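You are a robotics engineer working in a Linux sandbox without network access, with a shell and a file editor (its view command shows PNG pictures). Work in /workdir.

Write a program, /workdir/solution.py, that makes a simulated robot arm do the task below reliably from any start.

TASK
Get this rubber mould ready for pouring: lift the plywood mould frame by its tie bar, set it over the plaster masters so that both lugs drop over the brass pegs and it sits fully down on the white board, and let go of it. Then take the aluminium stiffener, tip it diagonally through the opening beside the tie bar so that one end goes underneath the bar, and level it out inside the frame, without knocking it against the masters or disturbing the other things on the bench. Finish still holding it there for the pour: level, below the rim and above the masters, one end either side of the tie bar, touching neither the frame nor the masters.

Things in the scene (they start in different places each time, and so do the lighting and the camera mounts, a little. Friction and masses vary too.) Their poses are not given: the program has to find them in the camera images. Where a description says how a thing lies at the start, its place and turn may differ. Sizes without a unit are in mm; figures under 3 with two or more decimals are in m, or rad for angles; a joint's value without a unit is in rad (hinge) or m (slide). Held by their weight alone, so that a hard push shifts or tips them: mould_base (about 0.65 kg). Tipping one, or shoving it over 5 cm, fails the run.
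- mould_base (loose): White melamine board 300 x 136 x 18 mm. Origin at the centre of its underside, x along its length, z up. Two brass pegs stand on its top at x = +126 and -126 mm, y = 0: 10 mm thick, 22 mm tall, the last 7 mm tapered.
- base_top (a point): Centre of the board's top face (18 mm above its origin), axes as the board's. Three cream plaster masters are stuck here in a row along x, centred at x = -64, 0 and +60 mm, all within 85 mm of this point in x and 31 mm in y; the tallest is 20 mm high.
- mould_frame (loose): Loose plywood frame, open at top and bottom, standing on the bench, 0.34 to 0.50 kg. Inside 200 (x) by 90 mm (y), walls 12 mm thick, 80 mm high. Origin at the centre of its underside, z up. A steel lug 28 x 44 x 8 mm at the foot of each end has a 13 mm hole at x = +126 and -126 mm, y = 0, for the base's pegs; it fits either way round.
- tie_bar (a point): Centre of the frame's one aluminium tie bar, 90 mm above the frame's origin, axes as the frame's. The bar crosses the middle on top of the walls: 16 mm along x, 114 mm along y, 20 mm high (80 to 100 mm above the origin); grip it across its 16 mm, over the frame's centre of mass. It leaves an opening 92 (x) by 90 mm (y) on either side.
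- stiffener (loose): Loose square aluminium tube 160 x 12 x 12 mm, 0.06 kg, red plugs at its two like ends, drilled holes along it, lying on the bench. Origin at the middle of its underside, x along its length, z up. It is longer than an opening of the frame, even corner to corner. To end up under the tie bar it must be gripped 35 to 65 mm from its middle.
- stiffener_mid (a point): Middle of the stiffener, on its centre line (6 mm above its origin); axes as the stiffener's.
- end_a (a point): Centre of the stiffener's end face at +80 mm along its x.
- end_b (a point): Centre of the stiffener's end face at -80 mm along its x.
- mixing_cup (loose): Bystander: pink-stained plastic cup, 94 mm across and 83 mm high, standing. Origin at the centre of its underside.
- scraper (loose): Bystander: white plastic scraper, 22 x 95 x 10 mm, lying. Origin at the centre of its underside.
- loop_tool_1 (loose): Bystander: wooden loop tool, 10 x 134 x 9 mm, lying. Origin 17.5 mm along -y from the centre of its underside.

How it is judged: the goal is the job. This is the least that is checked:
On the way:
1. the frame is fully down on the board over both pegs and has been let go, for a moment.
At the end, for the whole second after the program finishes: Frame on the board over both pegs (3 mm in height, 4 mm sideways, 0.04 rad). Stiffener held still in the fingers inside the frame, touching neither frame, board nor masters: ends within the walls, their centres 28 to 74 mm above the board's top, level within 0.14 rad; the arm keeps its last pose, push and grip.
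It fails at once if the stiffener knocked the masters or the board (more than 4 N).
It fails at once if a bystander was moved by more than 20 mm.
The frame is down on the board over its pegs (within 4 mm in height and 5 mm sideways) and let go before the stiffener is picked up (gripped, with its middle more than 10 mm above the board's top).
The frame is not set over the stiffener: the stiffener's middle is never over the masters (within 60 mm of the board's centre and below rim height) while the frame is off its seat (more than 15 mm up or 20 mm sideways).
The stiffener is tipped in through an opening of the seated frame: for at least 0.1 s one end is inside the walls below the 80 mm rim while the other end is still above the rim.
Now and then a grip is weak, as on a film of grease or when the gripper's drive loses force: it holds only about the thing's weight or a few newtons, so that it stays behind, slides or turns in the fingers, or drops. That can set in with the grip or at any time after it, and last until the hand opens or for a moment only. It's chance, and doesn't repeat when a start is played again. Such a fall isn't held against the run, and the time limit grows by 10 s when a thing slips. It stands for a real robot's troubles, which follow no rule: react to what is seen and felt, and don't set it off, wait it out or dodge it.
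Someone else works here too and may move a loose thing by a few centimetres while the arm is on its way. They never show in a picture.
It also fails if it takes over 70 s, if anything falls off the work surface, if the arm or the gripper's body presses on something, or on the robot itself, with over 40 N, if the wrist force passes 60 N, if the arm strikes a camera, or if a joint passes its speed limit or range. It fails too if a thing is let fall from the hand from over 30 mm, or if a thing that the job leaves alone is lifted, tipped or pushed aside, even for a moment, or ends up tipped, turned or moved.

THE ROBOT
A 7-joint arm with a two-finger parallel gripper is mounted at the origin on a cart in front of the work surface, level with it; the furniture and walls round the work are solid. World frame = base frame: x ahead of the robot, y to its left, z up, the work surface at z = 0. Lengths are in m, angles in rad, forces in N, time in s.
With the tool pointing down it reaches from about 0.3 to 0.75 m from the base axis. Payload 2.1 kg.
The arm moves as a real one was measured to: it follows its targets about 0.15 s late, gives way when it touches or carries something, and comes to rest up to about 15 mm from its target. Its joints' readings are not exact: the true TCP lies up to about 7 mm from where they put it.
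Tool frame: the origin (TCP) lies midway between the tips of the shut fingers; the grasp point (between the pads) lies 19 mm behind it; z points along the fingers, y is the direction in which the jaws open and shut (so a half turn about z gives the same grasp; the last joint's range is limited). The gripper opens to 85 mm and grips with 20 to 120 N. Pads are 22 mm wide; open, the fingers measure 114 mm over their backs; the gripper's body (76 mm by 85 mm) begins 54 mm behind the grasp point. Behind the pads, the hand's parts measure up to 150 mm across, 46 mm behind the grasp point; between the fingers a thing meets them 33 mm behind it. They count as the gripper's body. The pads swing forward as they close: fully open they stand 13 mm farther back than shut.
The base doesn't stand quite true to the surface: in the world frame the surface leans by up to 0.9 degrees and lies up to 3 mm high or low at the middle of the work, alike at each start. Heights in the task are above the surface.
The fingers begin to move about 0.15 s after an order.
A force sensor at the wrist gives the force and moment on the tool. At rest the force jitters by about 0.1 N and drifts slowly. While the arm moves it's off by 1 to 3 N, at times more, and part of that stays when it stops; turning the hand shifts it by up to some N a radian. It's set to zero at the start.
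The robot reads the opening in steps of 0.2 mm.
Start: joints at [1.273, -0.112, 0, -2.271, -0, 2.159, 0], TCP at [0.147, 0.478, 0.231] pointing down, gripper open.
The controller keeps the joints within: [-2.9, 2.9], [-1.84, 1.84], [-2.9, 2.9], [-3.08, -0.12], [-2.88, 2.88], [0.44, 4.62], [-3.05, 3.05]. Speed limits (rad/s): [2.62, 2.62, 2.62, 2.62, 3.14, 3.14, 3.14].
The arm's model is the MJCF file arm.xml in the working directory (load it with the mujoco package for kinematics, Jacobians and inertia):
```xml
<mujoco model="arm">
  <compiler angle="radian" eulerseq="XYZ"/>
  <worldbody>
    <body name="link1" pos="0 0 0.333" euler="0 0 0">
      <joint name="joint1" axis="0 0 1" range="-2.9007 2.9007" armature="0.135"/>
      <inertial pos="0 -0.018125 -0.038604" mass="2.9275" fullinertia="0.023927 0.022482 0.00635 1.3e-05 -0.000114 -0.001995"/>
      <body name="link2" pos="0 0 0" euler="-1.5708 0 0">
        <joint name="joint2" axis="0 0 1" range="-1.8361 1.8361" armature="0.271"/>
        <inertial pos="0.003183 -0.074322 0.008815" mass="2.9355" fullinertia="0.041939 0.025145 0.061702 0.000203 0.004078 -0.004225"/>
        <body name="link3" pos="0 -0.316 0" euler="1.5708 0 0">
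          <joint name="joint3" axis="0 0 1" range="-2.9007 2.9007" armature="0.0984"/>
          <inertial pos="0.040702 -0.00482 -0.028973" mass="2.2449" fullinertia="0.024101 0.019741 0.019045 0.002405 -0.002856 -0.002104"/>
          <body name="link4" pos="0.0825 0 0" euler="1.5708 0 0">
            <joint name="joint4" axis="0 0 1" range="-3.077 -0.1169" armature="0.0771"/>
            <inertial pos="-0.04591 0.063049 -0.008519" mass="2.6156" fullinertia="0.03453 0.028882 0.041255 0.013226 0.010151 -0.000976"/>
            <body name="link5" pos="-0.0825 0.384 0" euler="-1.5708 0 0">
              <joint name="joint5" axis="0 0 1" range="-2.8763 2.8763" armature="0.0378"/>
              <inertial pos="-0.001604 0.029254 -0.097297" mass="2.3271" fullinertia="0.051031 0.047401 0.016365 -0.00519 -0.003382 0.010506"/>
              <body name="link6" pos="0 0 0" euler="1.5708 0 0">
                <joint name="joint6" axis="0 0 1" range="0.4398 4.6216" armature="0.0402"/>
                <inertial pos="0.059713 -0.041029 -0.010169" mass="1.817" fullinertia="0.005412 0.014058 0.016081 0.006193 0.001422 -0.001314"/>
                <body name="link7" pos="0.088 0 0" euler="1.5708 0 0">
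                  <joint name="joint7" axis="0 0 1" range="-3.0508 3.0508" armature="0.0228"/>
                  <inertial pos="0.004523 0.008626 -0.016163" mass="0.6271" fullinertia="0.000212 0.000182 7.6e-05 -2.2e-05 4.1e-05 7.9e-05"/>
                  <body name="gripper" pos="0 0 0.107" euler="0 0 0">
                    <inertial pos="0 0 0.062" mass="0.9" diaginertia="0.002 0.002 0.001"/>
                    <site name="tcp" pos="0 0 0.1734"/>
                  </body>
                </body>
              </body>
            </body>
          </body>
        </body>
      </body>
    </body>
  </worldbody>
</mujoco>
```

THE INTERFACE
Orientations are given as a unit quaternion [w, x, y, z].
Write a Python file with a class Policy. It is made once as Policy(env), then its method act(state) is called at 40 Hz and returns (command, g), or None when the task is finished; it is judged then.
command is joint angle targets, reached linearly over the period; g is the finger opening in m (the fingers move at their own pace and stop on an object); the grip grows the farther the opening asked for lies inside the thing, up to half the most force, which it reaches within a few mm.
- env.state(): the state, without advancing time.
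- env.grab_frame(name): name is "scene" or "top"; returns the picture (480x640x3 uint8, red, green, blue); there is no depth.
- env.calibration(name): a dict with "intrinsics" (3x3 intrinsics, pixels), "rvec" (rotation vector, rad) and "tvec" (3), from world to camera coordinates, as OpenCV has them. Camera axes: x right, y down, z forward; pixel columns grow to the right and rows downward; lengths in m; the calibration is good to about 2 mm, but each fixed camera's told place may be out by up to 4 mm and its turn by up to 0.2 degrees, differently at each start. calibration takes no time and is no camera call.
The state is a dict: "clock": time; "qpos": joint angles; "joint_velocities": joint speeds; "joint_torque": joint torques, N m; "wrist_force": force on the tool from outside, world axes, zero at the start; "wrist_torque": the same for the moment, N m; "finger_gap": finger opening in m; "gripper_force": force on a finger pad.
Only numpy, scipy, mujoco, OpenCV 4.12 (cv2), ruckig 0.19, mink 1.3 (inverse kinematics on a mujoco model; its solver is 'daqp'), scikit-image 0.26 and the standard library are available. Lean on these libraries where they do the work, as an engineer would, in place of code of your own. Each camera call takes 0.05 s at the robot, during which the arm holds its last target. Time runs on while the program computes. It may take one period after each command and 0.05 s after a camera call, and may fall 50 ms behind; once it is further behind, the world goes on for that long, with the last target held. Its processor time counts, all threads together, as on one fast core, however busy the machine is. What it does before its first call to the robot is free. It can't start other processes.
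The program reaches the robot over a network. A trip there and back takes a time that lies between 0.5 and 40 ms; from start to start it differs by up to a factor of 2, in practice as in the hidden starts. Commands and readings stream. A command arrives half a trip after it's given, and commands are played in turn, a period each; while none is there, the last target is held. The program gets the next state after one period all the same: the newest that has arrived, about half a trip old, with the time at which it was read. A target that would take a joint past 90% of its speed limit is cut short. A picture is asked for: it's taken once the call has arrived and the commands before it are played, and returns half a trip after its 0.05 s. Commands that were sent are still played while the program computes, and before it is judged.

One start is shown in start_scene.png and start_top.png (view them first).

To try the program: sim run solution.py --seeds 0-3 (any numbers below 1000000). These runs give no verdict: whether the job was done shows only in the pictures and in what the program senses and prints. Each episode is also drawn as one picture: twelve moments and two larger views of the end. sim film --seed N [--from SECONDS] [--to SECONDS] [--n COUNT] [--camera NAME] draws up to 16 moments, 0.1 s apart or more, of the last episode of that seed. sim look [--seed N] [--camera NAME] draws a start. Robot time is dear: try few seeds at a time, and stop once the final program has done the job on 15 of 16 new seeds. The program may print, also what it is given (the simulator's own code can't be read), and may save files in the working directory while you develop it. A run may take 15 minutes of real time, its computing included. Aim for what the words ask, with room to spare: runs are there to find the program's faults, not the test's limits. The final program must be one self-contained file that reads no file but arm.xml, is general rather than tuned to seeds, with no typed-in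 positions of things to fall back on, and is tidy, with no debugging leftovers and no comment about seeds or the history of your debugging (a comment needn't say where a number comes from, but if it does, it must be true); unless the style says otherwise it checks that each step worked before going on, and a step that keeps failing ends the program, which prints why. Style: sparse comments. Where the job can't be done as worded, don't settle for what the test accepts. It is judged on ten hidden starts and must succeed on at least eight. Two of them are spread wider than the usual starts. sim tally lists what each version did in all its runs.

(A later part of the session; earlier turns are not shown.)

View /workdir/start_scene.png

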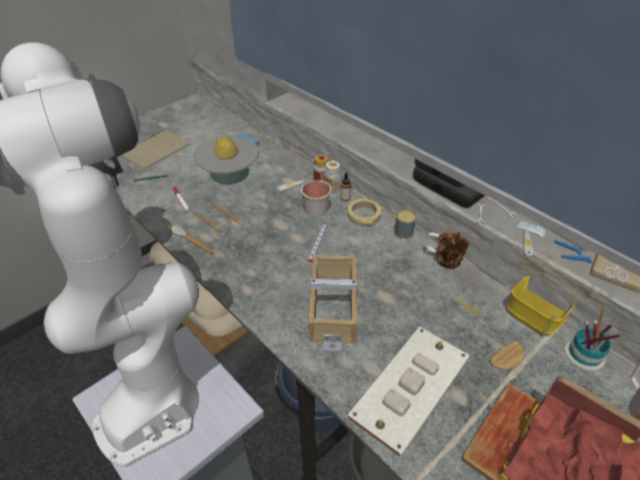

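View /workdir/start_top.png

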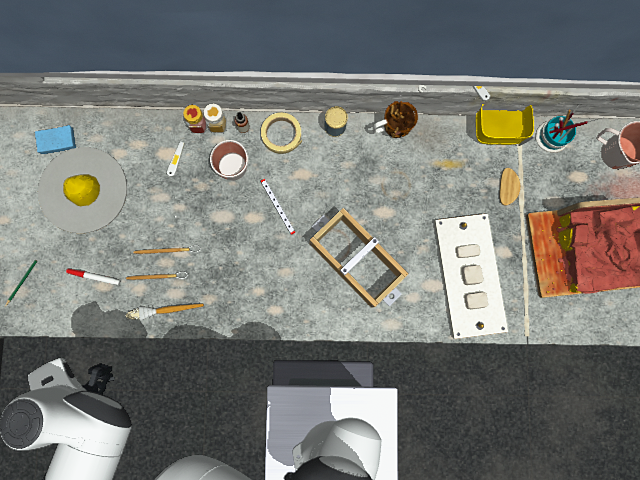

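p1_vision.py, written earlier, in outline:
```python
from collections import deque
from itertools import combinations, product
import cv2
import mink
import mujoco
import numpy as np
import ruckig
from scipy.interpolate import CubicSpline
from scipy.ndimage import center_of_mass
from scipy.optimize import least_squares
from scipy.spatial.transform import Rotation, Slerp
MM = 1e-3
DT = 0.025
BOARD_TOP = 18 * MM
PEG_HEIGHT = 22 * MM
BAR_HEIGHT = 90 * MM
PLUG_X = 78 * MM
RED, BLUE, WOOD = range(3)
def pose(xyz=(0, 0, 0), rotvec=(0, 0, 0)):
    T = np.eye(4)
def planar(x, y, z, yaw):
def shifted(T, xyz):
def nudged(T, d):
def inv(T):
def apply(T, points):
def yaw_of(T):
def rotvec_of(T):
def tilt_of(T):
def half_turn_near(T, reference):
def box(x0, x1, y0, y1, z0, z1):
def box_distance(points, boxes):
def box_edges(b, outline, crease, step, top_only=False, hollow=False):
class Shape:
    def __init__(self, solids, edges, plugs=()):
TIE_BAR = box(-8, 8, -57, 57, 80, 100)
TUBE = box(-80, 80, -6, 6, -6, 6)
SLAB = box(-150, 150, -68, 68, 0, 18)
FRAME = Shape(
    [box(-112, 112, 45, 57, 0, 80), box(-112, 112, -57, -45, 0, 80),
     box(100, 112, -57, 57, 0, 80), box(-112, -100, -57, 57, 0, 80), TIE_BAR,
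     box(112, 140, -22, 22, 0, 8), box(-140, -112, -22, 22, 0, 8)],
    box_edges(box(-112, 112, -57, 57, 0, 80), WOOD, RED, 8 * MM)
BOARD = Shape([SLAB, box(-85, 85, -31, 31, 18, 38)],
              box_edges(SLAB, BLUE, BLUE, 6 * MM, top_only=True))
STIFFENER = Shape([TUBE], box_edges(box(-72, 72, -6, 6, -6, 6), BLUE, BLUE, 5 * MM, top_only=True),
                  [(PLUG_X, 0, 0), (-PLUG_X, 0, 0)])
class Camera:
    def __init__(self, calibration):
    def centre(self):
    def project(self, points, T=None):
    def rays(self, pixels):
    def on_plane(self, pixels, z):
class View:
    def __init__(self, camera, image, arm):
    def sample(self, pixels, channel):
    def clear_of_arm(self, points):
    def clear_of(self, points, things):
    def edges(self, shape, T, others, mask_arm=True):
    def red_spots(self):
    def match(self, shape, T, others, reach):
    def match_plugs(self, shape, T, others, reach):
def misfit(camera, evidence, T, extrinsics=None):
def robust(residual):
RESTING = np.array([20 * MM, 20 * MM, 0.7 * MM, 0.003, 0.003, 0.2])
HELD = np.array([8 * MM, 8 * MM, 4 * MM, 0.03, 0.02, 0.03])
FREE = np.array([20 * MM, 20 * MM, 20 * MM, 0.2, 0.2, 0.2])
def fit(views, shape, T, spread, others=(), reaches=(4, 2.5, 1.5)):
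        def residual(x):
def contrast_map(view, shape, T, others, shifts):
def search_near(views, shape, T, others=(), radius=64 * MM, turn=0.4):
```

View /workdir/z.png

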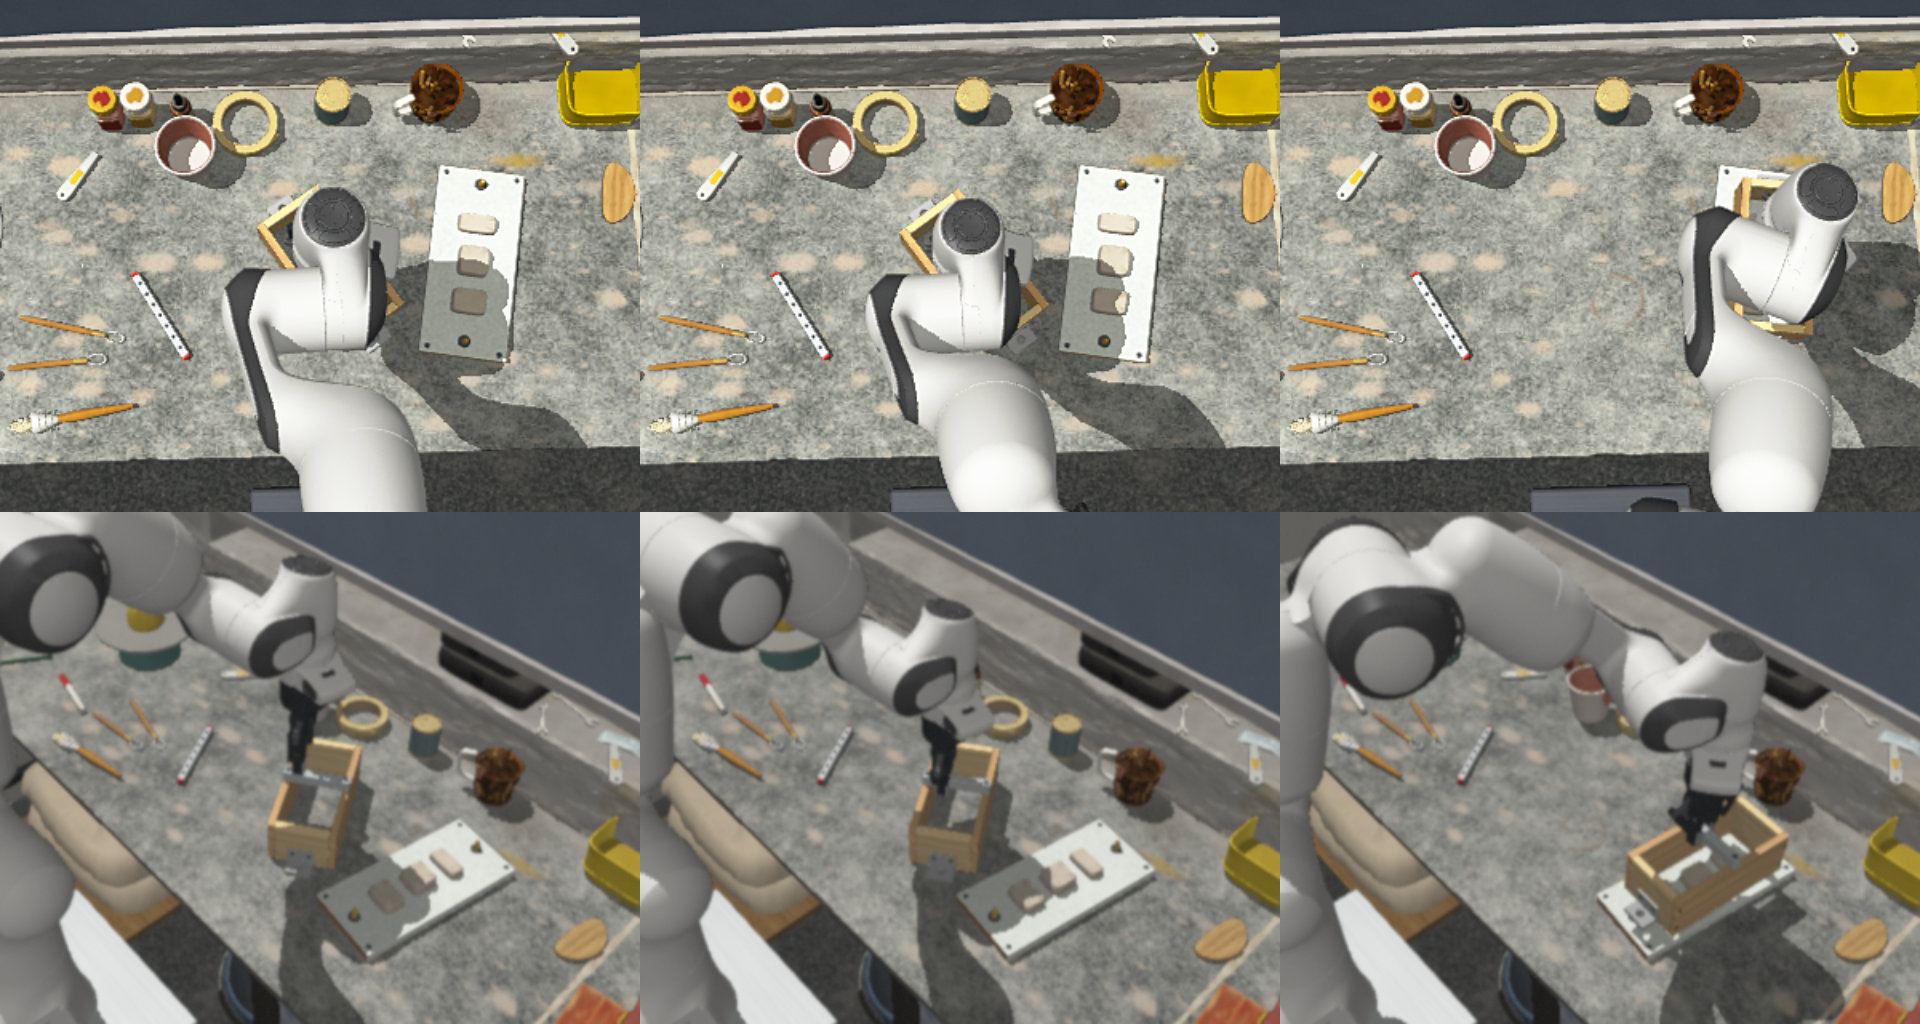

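```bash
cd /workdir; cat > an2.py <<'E'
from p1_vision import *
import pickle
np.set_printoptions(precision=2,suppress=True,linewidth=220,sign=' ',floatmode='fixed')
log,pics,bench,B,F,S,cams=pickle.load(open('e1.pkl','rb'))
m=mujoco.MjModel.from_xml_path('arm.xml');d=mujoco.MjData(m)
t=np.array([l[0]['clock'] for l in log]);Q=np.array([l[0]['qpos'] for l in log]);V=np.array([l[0]['joint_velocities'] for l in log]);TAU=np.array([l[0]['joint_torque'] for l in log]);C=np.array([l[1] for l in log])
print(np.unique(np.round(np.diff(t),4),return_counts=True))
A=np.gradient(V,t,axis=0)
Js=[];Bi=[];Ma=[]
for q,v,a in zip(Q,V,A):
    d.qpos[:]=q;d.qvel[:]=v;mujoco.mj_forward(m,d);J=np.zeros((6,7));mujoco.mj_jacBody(m,d,J[:3],J[3:],m.body('gripper').id);Js.append(J);Bi.append(d.qfrc_bias.copy());r=np.zeros(7);mujoco.mj_mulM(m,d,r,a);Ma.append(r)
Js=np.array(Js);Bi=np.array(Bi);Ma=np.array(Ma)
Kq=np.array([40,30,50,25,35,25,10.]);Dq=np.array([4,6,5,5,3,2,1.])
def tau(kx,dl,Kq=Kq,Dq=Dq,kr=15,dx=37,dr=2):
    Cd=np.array([np.interp(t-dl,t,C[:,j]) for j in range(7)]).T
    e=Cd-Q
    return Kq*e-Dq*V+np.einsum('nij,ni->nj',Js,np.einsum('nij,nj->ni',Js,e)*np.r_[[kx]*3,[kr]*3]-np.einsum('nij,nj->ni',Js,V)*np.r_[[dx]*3,[dr]*3])
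a=tau(400,.05)
for i in range(0,len(t),14): print('%.2f'%t[i],(TAU-Bi)[i],a[i],V[i])
sel=t<11.4
def res(x): return (tau(x[0],x[1],x[2:9],x[9:16],x[16],x[17],x[18])+x[19:26]-(TAU-Bi))[sel].ravel()
r=least_squares(res,np.r_[400,.05,Kq,Dq,15,37,2,np.zeros(7)],x_scale='jac');print(r.x,r.fun.reshape(-1,7).std(0))
E
python an2.py
```

```text
(array([ 0.03,  0.19,  0.19,  0.20]), array([ 709,    1,    1,    3]))
0.29 [ 0.25 -0.84  0.32  0.36 -0.00  0.10 -0.05] [-0.00  0.01 -0.01 -0.01  0.00  0.00 -0.00] [-0.00 -0.00  0.00  0.00 -0.00 -0.00  0.00]
0.64 [-1.30 -0.76 -1.27 -0.50  0.04 -0.04  0.24] [-2.58 -0.68 -2.47 -0.97  0.17 -0.01  0.80] [-0.02 -0.00 -0.00 -0.01 -0.00  0.00 -0.00]
0.99 [-1.68 -4.13 -1.59 -0.46 -0.38  0.70  0.50] [-5.85 -3.58 -4.69 -1.74  0.17  1.03  2.15] [-0.27 -0.16 -0.10 -0.25 -0.00  0.00  0.30]
1.34 [-1.46 -2.12 -1.47 -0.15 -0.72  0.97  0.41] [-8.35 -1.71 -5.51 -1.00  0.09  1.55  2.88] [-0.67 -0.30 -0.14 -0.46 -0.05  0.18  0.56]
1.69 [-0.16 -0.65 -0.20  0.36 -0.66  1.05  0.39] [-7.81  0.63 -4.05  0.76  0.62  1.59  2.99] [-0.97  0.01 -0.10 -0.16 -0.01  0.26  0.61]
2.04 [ 0.87  0.50  1.34  2.45  0.35  0.96  0.48] [-5.12  1.73 -1.51  2.90  1.66  0.96  2.53] [-0.80  0.42 -0.00  0.27  0.00  0.22  0.67]
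2.39 [ 0.93 -1.53  2.22  1.33  0.90  0.85  0.39] [-2.46 -0.52  0.77  1.38  1.51  0.65  1.52] [-0.48  0.46  0.12  0.42  0.05  0.01  0.52]
2.74 [ 0.20 -1.59  1.48  1.21  0.98  0.56  0.46] [-0.58 -0.98  1.54  0.80  0.98  0.37  0.60] [-0.18  0.12  0.12  0.12  0.00 -0.00  0.20]
3.09 [-0.90 -0.98  0.51  1.39  0.94  0.48  0.54] [-0.98 -0.40  0.46  1.04  0.97  0.33  0.55] [-0.00 -0.00  0.01 -0.00  0.00  0.00  0.02]
3.44 [-0.77 -0.99  0.64  1.42  1.00  0.47  0.51] [-0.82 -0.38  0.64  1.02  0.98  0.33  0.55] [ 0.00 -0.00 -0.00  0.00 -0.00 -0.00  0.00]
3.79 [-0.82 -0.95  0.66  1.45  0.92  0.41  0.52] [-0.81 -0.38  0.65  1.03  0.97  0.32  0.56] [-0.00 -0.00 -0.00 -0.00  0.00  0.00 -0.00]
4.31 [-0.85 -0.89  0.70  1.53  0.94  0.46  0.52] [-1.03 -0.28  0.82  1.41  0.95  0.35  0.56] [-0.02  0.00  0.02  0.00 -0.00  0.00 -0.00]
4.66 [-0.79 -0.49  0.72  1.42  0.94  0.42  0.46] [-0.84 -0.17  0.62  1.16  0.92  0.28  0.55] [-0.00  0.01  0.00 -0.00  0.00 -0.00  0.00]
5.01 [-0.84 -0.49  0.66  1.59  0.90  0.47  0.49] [-0.89 -0.03  0.74  1.50  0.91  0.29  0.55] [-0.01  0.00  0.01 -0.00 -0.00  0.00  0.00]
5.36 [-0.83 -0.68  0.66  1.51  0.89  0.36  0.46] [-0.84 -0.20  0.62  1.09  0.92  0.20  0.56] [-0.00  0.01  0.00  0.00 -0.00  0.00 -0.00]
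5.71 [-0.84 -0.50  0.62  1.66  0.84  0.36  0.51] [-0.89  0.08  0.68  1.83  0.90  0.26  0.55] [-0.00  0.00  0.00  0.01 -0.00 -0.00  0.00]
6.06 [-0.78 -0.78  0.70  1.50  0.88  0.22  0.52] [-0.81 -0.28  0.65  1.07  0.90  0.08  0.54] [-0.00  0.02  0.00  0.01  0.00 -0.00  0.00]
6.41 [-0.84 -0.75  0.68  0.87  0.94  0.11  0.52] [-0.85 -0.66  0.65 -0.50  0.91 -0.07  0.57] [ 0.00 -0.00  0.00  0.00 -0.00 -0.00  0.00]
6.76 [-0.81 -1.85  0.64 -0.27  0.88  0.10  0.58] [-0.85 -1.15  0.60 -0.07  0.90  0.10  0.56] [-0.00  0.00  0.00 -0.00  0.00 -0.00 -0.00]
7.11 [-0.59 -1.87  0.92 -0.22  0.87  0.09  0.54] [-0.17 -1.09  1.25 -0.10  0.90  0.08  0.60] [-0.00 -0.00  0.00  0.00 -0.00 -0.00  0.00]
7.46 [-0.75 -1.87  0.39 -0.21  0.92  0.03  0.50] [-0.76 -1.14  0.33 -0.05  0.89  0.09  0.56] [ 0.00  0.00  0.00  0.00 -0.00 -0.00 -0.00]
7.81 [-0.38 -1.82  0.58 -0.19  0.86  0.04  0.50] [-0.00 -1.09  0.98 -0.05  0.88  0.08  0.61] [-0.00 -0.00  0.00  0.00 -0.00  0.00  0.00]
8.16 [-0.32 -1.87  0.45 -0.13  0.83  0.04  0.49] [-0.47 -1.11  0.25 -0.02  0.88  0.09  0.57] [ 0.00 -0.00  0.00  0.00 -0.00  0.00  0.00]
8.51 [-0.85 -1.82 -0.19 -0.13  0.83 -0.00  0.47] [-1.78 -1.11 -1.06 -0.10  0.88  0.07  0.45] [ 0.00 -0.00 -0.00  0.00 -0.00  0.00  0.00]
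8.86 [-0.31 -1.88 -0.00 -0.22  0.77  0.03  0.22] [-0.28 -1.14  0.06 -0.08  0.78  0.09  0.28] [-0.00  0.00  0.00 -0.00 -0.00  0.00  0.00]
9.21 [-0.35 -1.77  0.06 -0.25  0.77  0.01  0.21] [-0.28 -0.79  0.17 -0.33  0.78  0.11  0.28] [-0.00  0.00 -0.00  0.00 -0.00  0.00  0.00]
9.56 [-0.39  1.13  0.15 -0.91  0.78  1.01  0.24] [-0.30  2.12  0.23 -1.06  0.79  1.49  0.28] [ 0.00  0.08  0.00 -0.06  0.00  0.08 -0.00]
9.91 [-0.30 -1.17  0.26  0.10  0.83  1.02  0.22] [-0.24 -0.40  0.31  0.05  0.85  1.34  0.29] [-0.00  0.26 -0.00 -0.02 -0.00  0.27 -0.00]
10.26 [-0.30 -1.79  0.30  0.59  0.85  1.03  0.27] [-0.21 -1.34  0.33  0.60  0.84  0.98  0.27] [-0.00  0.04 -0.00 -0.00  0.00  0.05  0.00]
10.61 [-0.24 -1.37  0.31  0.38  0.81  0.98  0.23] [-0.31 -0.91  0.22  0.43  0.85  0.95  0.30] [ 0.00  0.00  0.00 -0.00  0.00  0.00 -0.00]
10.96 [-0.28 -1.41  0.34  0.39  0.83  0.97  0.22] [-0.27 -0.87  0.27  0.38  0.86  0.93  0.30] [ 0.00 -0.00  0.00  0.00 -0.00  0.00 -0.00]
11.48 [-0.22 -1.40  0.35  0.42  0.84  0.97  0.24] [-0.26 -0.88  0.27  0.41  0.86  0.95  0.29] [-0.00 -0.00  0.00  0.00 -0.00 -0.00  0.00]
11.83 [-0.44 -0.73  0.05 -0.30  0.78  0.48  0.17] [-0.31 -0.54  0.18  0.02  0.84  0.53  0.29] [-0.00  0.00 -0.00 -0.00 -0.01  0.00 -0.00]
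12.18 [-0.43 -0.74  0.10 -0.28  0.80  0.43  0.24] [-0.38 -0.50  0.08 -0.00  0.81  0.52  0.29] [ 0.00  0.00  0.00 -0.00  0.00  0.00  0.00]
12.71 [-0.40 -0.79  0.08 -0.30  0.76  0.45  0.22] [-0.36 -0.84  0.10  0.15  0.80  0.49  0.29] [ 0.00  0.00  0.00  0.00  0.00  0.00 -0.00]
13.06 [-0.49 -6.82  0.02  3.39  0.77  0.18  0.26] [-0.38 -5.99  0.07  3.00  0.77 -0.41  0.29] [-0.00 -0.05  0.00  0.00  0.00  0.00 -0.00]
13.41 [-0.60 -4.48 -0.04  2.60  0.69 -0.52  0.21] [-0.48 -2.75 -0.01  1.66  0.73 -1.07  0.29] [ 0.00 -0.28 -0.00  0.03  0.00 -0.29  0.00]
13.76 [-0.64 -3.67 -0.11  2.44  0.71 -0.46  0.20] [-0.49 -1.93  0.01  1.42  0.73 -0.70  0.29] [ 0.00 -0.03 -0.00  0.00 -0.00 -0.04  0.00]
14.11 [-0.59 -4.11 -0.09  2.65  0.69 -0.40  0.20] [-0.48 -2.23  0.01  1.55  0.73 -0.68  0.29] [-0.00 -0.00 -0.00  0.00 -0.00 -0.00  0.00]
14.46 [-0.58 -4.11 -0.10  2.61  0.67 -0.43  0.21] [-0.49 -2.24 -0.01  1.58  0.71 -0.67  0.29] [-0.00 -0.00  0.00 -0.00  0.00 -0.00  0.00]
14.98 [-1.27 -4.06 -0.80  2.60  0.80 -0.41  0.28] [-1.79 -2.23 -1.30  1.64  0.91 -0.68  0.56] [-0.01  0.00 -0.00  0.00 -0.00  0.00 -0.00]
15.33 [-1.62 -3.77 -1.61  3.36  0.88 -0.37  0.42] [-3.72 -1.81 -3.10  2.35  1.42 -0.68  1.28] [-0.16  0.00 -0.08  0.01  0.00  0.00  0.08]
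15.68 [-0.78 -2.02 -0.78  3.32  0.96 -0.41  0.40] [-4.27 -0.43 -3.05  2.64  1.63 -0.84  1.60] [-0.32  0.08 -0.07  0.13  0.02 -0.04  0.22]
16.03 [ 0.13 -2.74  0.04  3.34  0.92 -0.42  0.43] [-2.95 -1.05 -1.61  2.70  1.49 -0.92  1.45] [-0.35  0.19 -0.01  0.26  0.02 -0.08  0.29]
16.38 [ 0.39 -3.19  1.65  3.16  0.95 -0.46  0.47] [-1.17 -1.44  1.02  2.04  1.12 -0.93  0.95] [-0.19  0.15  0.00  0.21  0.00 -0.07  0.22]
16.73 [-0.35 -3.36  1.07  3.19  0.74 -0.42  0.48] [-0.58 -1.73  1.04  1.96  0.71 -0.75  0.56] [-0.08  0.03  0.07  0.04  0.00 -0.02  0.07]
17.08 [-0.99 -3.21  0.55  3.35  0.72 -0.39  0.53] [-0.88 -1.55  0.58  2.08  0.73 -0.74  0.57] [ 0.00 -0.00  0.00  0.00  0.00 -0.00 -0.00]
17.43 [-0.91 -3.23  0.61  3.38  0.68 -0.40  0.54] [-0.78 -1.61  0.63  2.13  0.73 -0.72  0.57] [-0.00  0.00  0.00 -0.00 -0.00  0.00  0.00]
17.95 [-0.87 -2.24  0.56  2.67  0.67 -0.33  0.48] [-0.81 -0.09  0.78  1.10  0.62 -0.51  0.57] [-0.03  0.02  0.02 -0.00 -0.00  0.00  0.00]
18.30 [-0.90 -4.31  0.63  4.00  0.57  1.00  0.50] [-0.74 -2.92  0.70  2.85  0.61  0.68  0.57] [-0.01  0.06  0.01  0.00 -0.00  0.00 -0.00]
18.65 [-0.91 -3.41  0.66  3.12  0.61  0.67  0.49] [-0.73 -1.85  0.72  1.97  0.60  0.39  0.56] [-0.00 -0.00 -0.00  0.00 -0.00  0.00  0.00]
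19.00 [-0.89 -3.41  0.61  3.22  0.60  0.76  0.47] [-0.71 -1.90  0.74  2.04  0.59  0.42  0.56] [-0.00 -0.00 -0.00 -0.00  0.00  0.00 -0.00]
[674.60   0.12  41.75  29.37  41.83  27.72  34.25  23.23   9.33   5.06   6.41   2.72   5.73   2.81   1.53   0.74  13.85  39.34   2.10  -0.06  -0.26   0.02  -0.09   0.03  -0.00  -0.03] [ 0.14  0.10  0.13  0.15  0.03  0.04  0.04]
```

```bash
cd /workdir; cat > plant.py <<'E'
import numpy as np, mujoco
from collections import deque
Kq=np.array([40,30,50,25,35,25,10.]);Dq=np.array([4,6,5,5,3,2,1.])
class Plant:
    def __init__(s,q,fr=(.85,.65,.65,.85,.9,.7,.5),visc=(0,)*7,kx=750,kr=15,delay=.05,off=0.):
        s.m=m=mujoco.MjModel.from_xml_path('arm.xml');m.opt.timestep=.0025;m.opt.gravity[:]=0;m.opt.integrator=mujoco.mjtIntegrator.mjINT_IMPLICITFAST
        m.dof_frictionloss[:]=fr;m.dof_damping[:]=Dq+visc;m.dof_solimp[:,:2]=.9999;m.dof_solref[:,0]=.005
        s.d=mujoco.MjData(m);s.d.qpos[:]=q;s.K=np.r_[[kx]*3,[kr]*3];s.D=np.r_[[37]*3,[2]*3];s.delay=delay;s.off=off
        s.ts=[-1,0];s.cs=[q.copy(),q.copy()];s.J=np.zeros((6,7));s.Jt=np.zeros((3,7));s.F=np.zeros(3);s.b=m.body('gripper').id;mujoco.mj_forward(m,s.d)
    def step(s,c,T=.025):
        d=s.d;s.ts+= [d.time+.025];s.cs+=[c.copy()]
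        if T>.03: s.ts+=[d.time+T];s.cs+=[c.copy()]
        ts=np.array(s.ts[-12:]);cs=np.array(s.cs[-12:])
        n=int(round(T/.0025));tt=d.time+.0025*np.arange(n)-s.delay
        C=np.array([np.interp(tt,ts,cs[:,j]) for j in range(7)]).T
        for c in C:
            J=s.J;mujoco.mj_jac(s.m,d,J[:3],J[3:],d.xpos[s.b]+d.xmat[s.b].reshape(3,3)[:,2]*s.off,s.b);mujoco.mj_jacSite(s.m,d,s.Jt,None,0)
            e=c-d.qpos
            d.qfrc_applied[:]=Kq*e+J.T@(s.K*(J@e)-s.D*(J@d.qvel))+s.Jt.T@s.F
            mujoco.mj_step(s.m,d)
        return d.qpos.copy(),d.qvel.copy()
if __name__=='__main__':
    import pickle
    from scipy.optimize import least_squares
    np.set_printoptions(precision=3,suppress=True,linewidth=200)
    log=pickle.load(open('e1.pkl','rb'))[0]
    t=np.array([l[0]['clock'] for l in log]);Q=np.array([l[0]['qpos'] for l in log]);C=np.array([l[1] for l in log])
    def res(x):
        p=Plant(Q[0],x[:7],np.abs(x[7:14]),x[14],x[15],x[16],x[17]);o=[]
        for i in range(len(t)-1):
            p.F[2]=-4.2*(t[i]>13.0)
            q,_=p.step(C[i],t[i+1]-t[i]);o.append((q-Q[i+1])*(0 if 11.6<t[i]<13.3 else 1))
        return np.array(o).ravel()*1e3
    x=np.r_[.85,.65,.65,.85,.9,.7,.5,[.2]*7,750,15,.05,0.01]
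    print(res(x).reshape(-1,7).std(0))
    r=least_squares(res,x,diff_step=.03,x_scale=np.r_[[.2]*7,[.5]*7,100,3,.02,.03],max_nfev=12);print(r.x,r.fun.reshape(-1,7).std(0))
E
time OMP_NUM_THREADS=1 python plant.py
```

```text
[12.15   8.925  2.567  8.264  1.16   7.023  6.986]
[  0.653   0.683   0.758   0.538   0.919   0.96    0.497   1.739  -0.33   -0.209   1.265  -2.935   0.042   0.155 558.802  12.386   0.081   0.063] [0.839 2.716 0.644 2.287 0.858 1.6   1.449]

real	0m23.141s
user	0m22.922s
sys	0m0.062s
```

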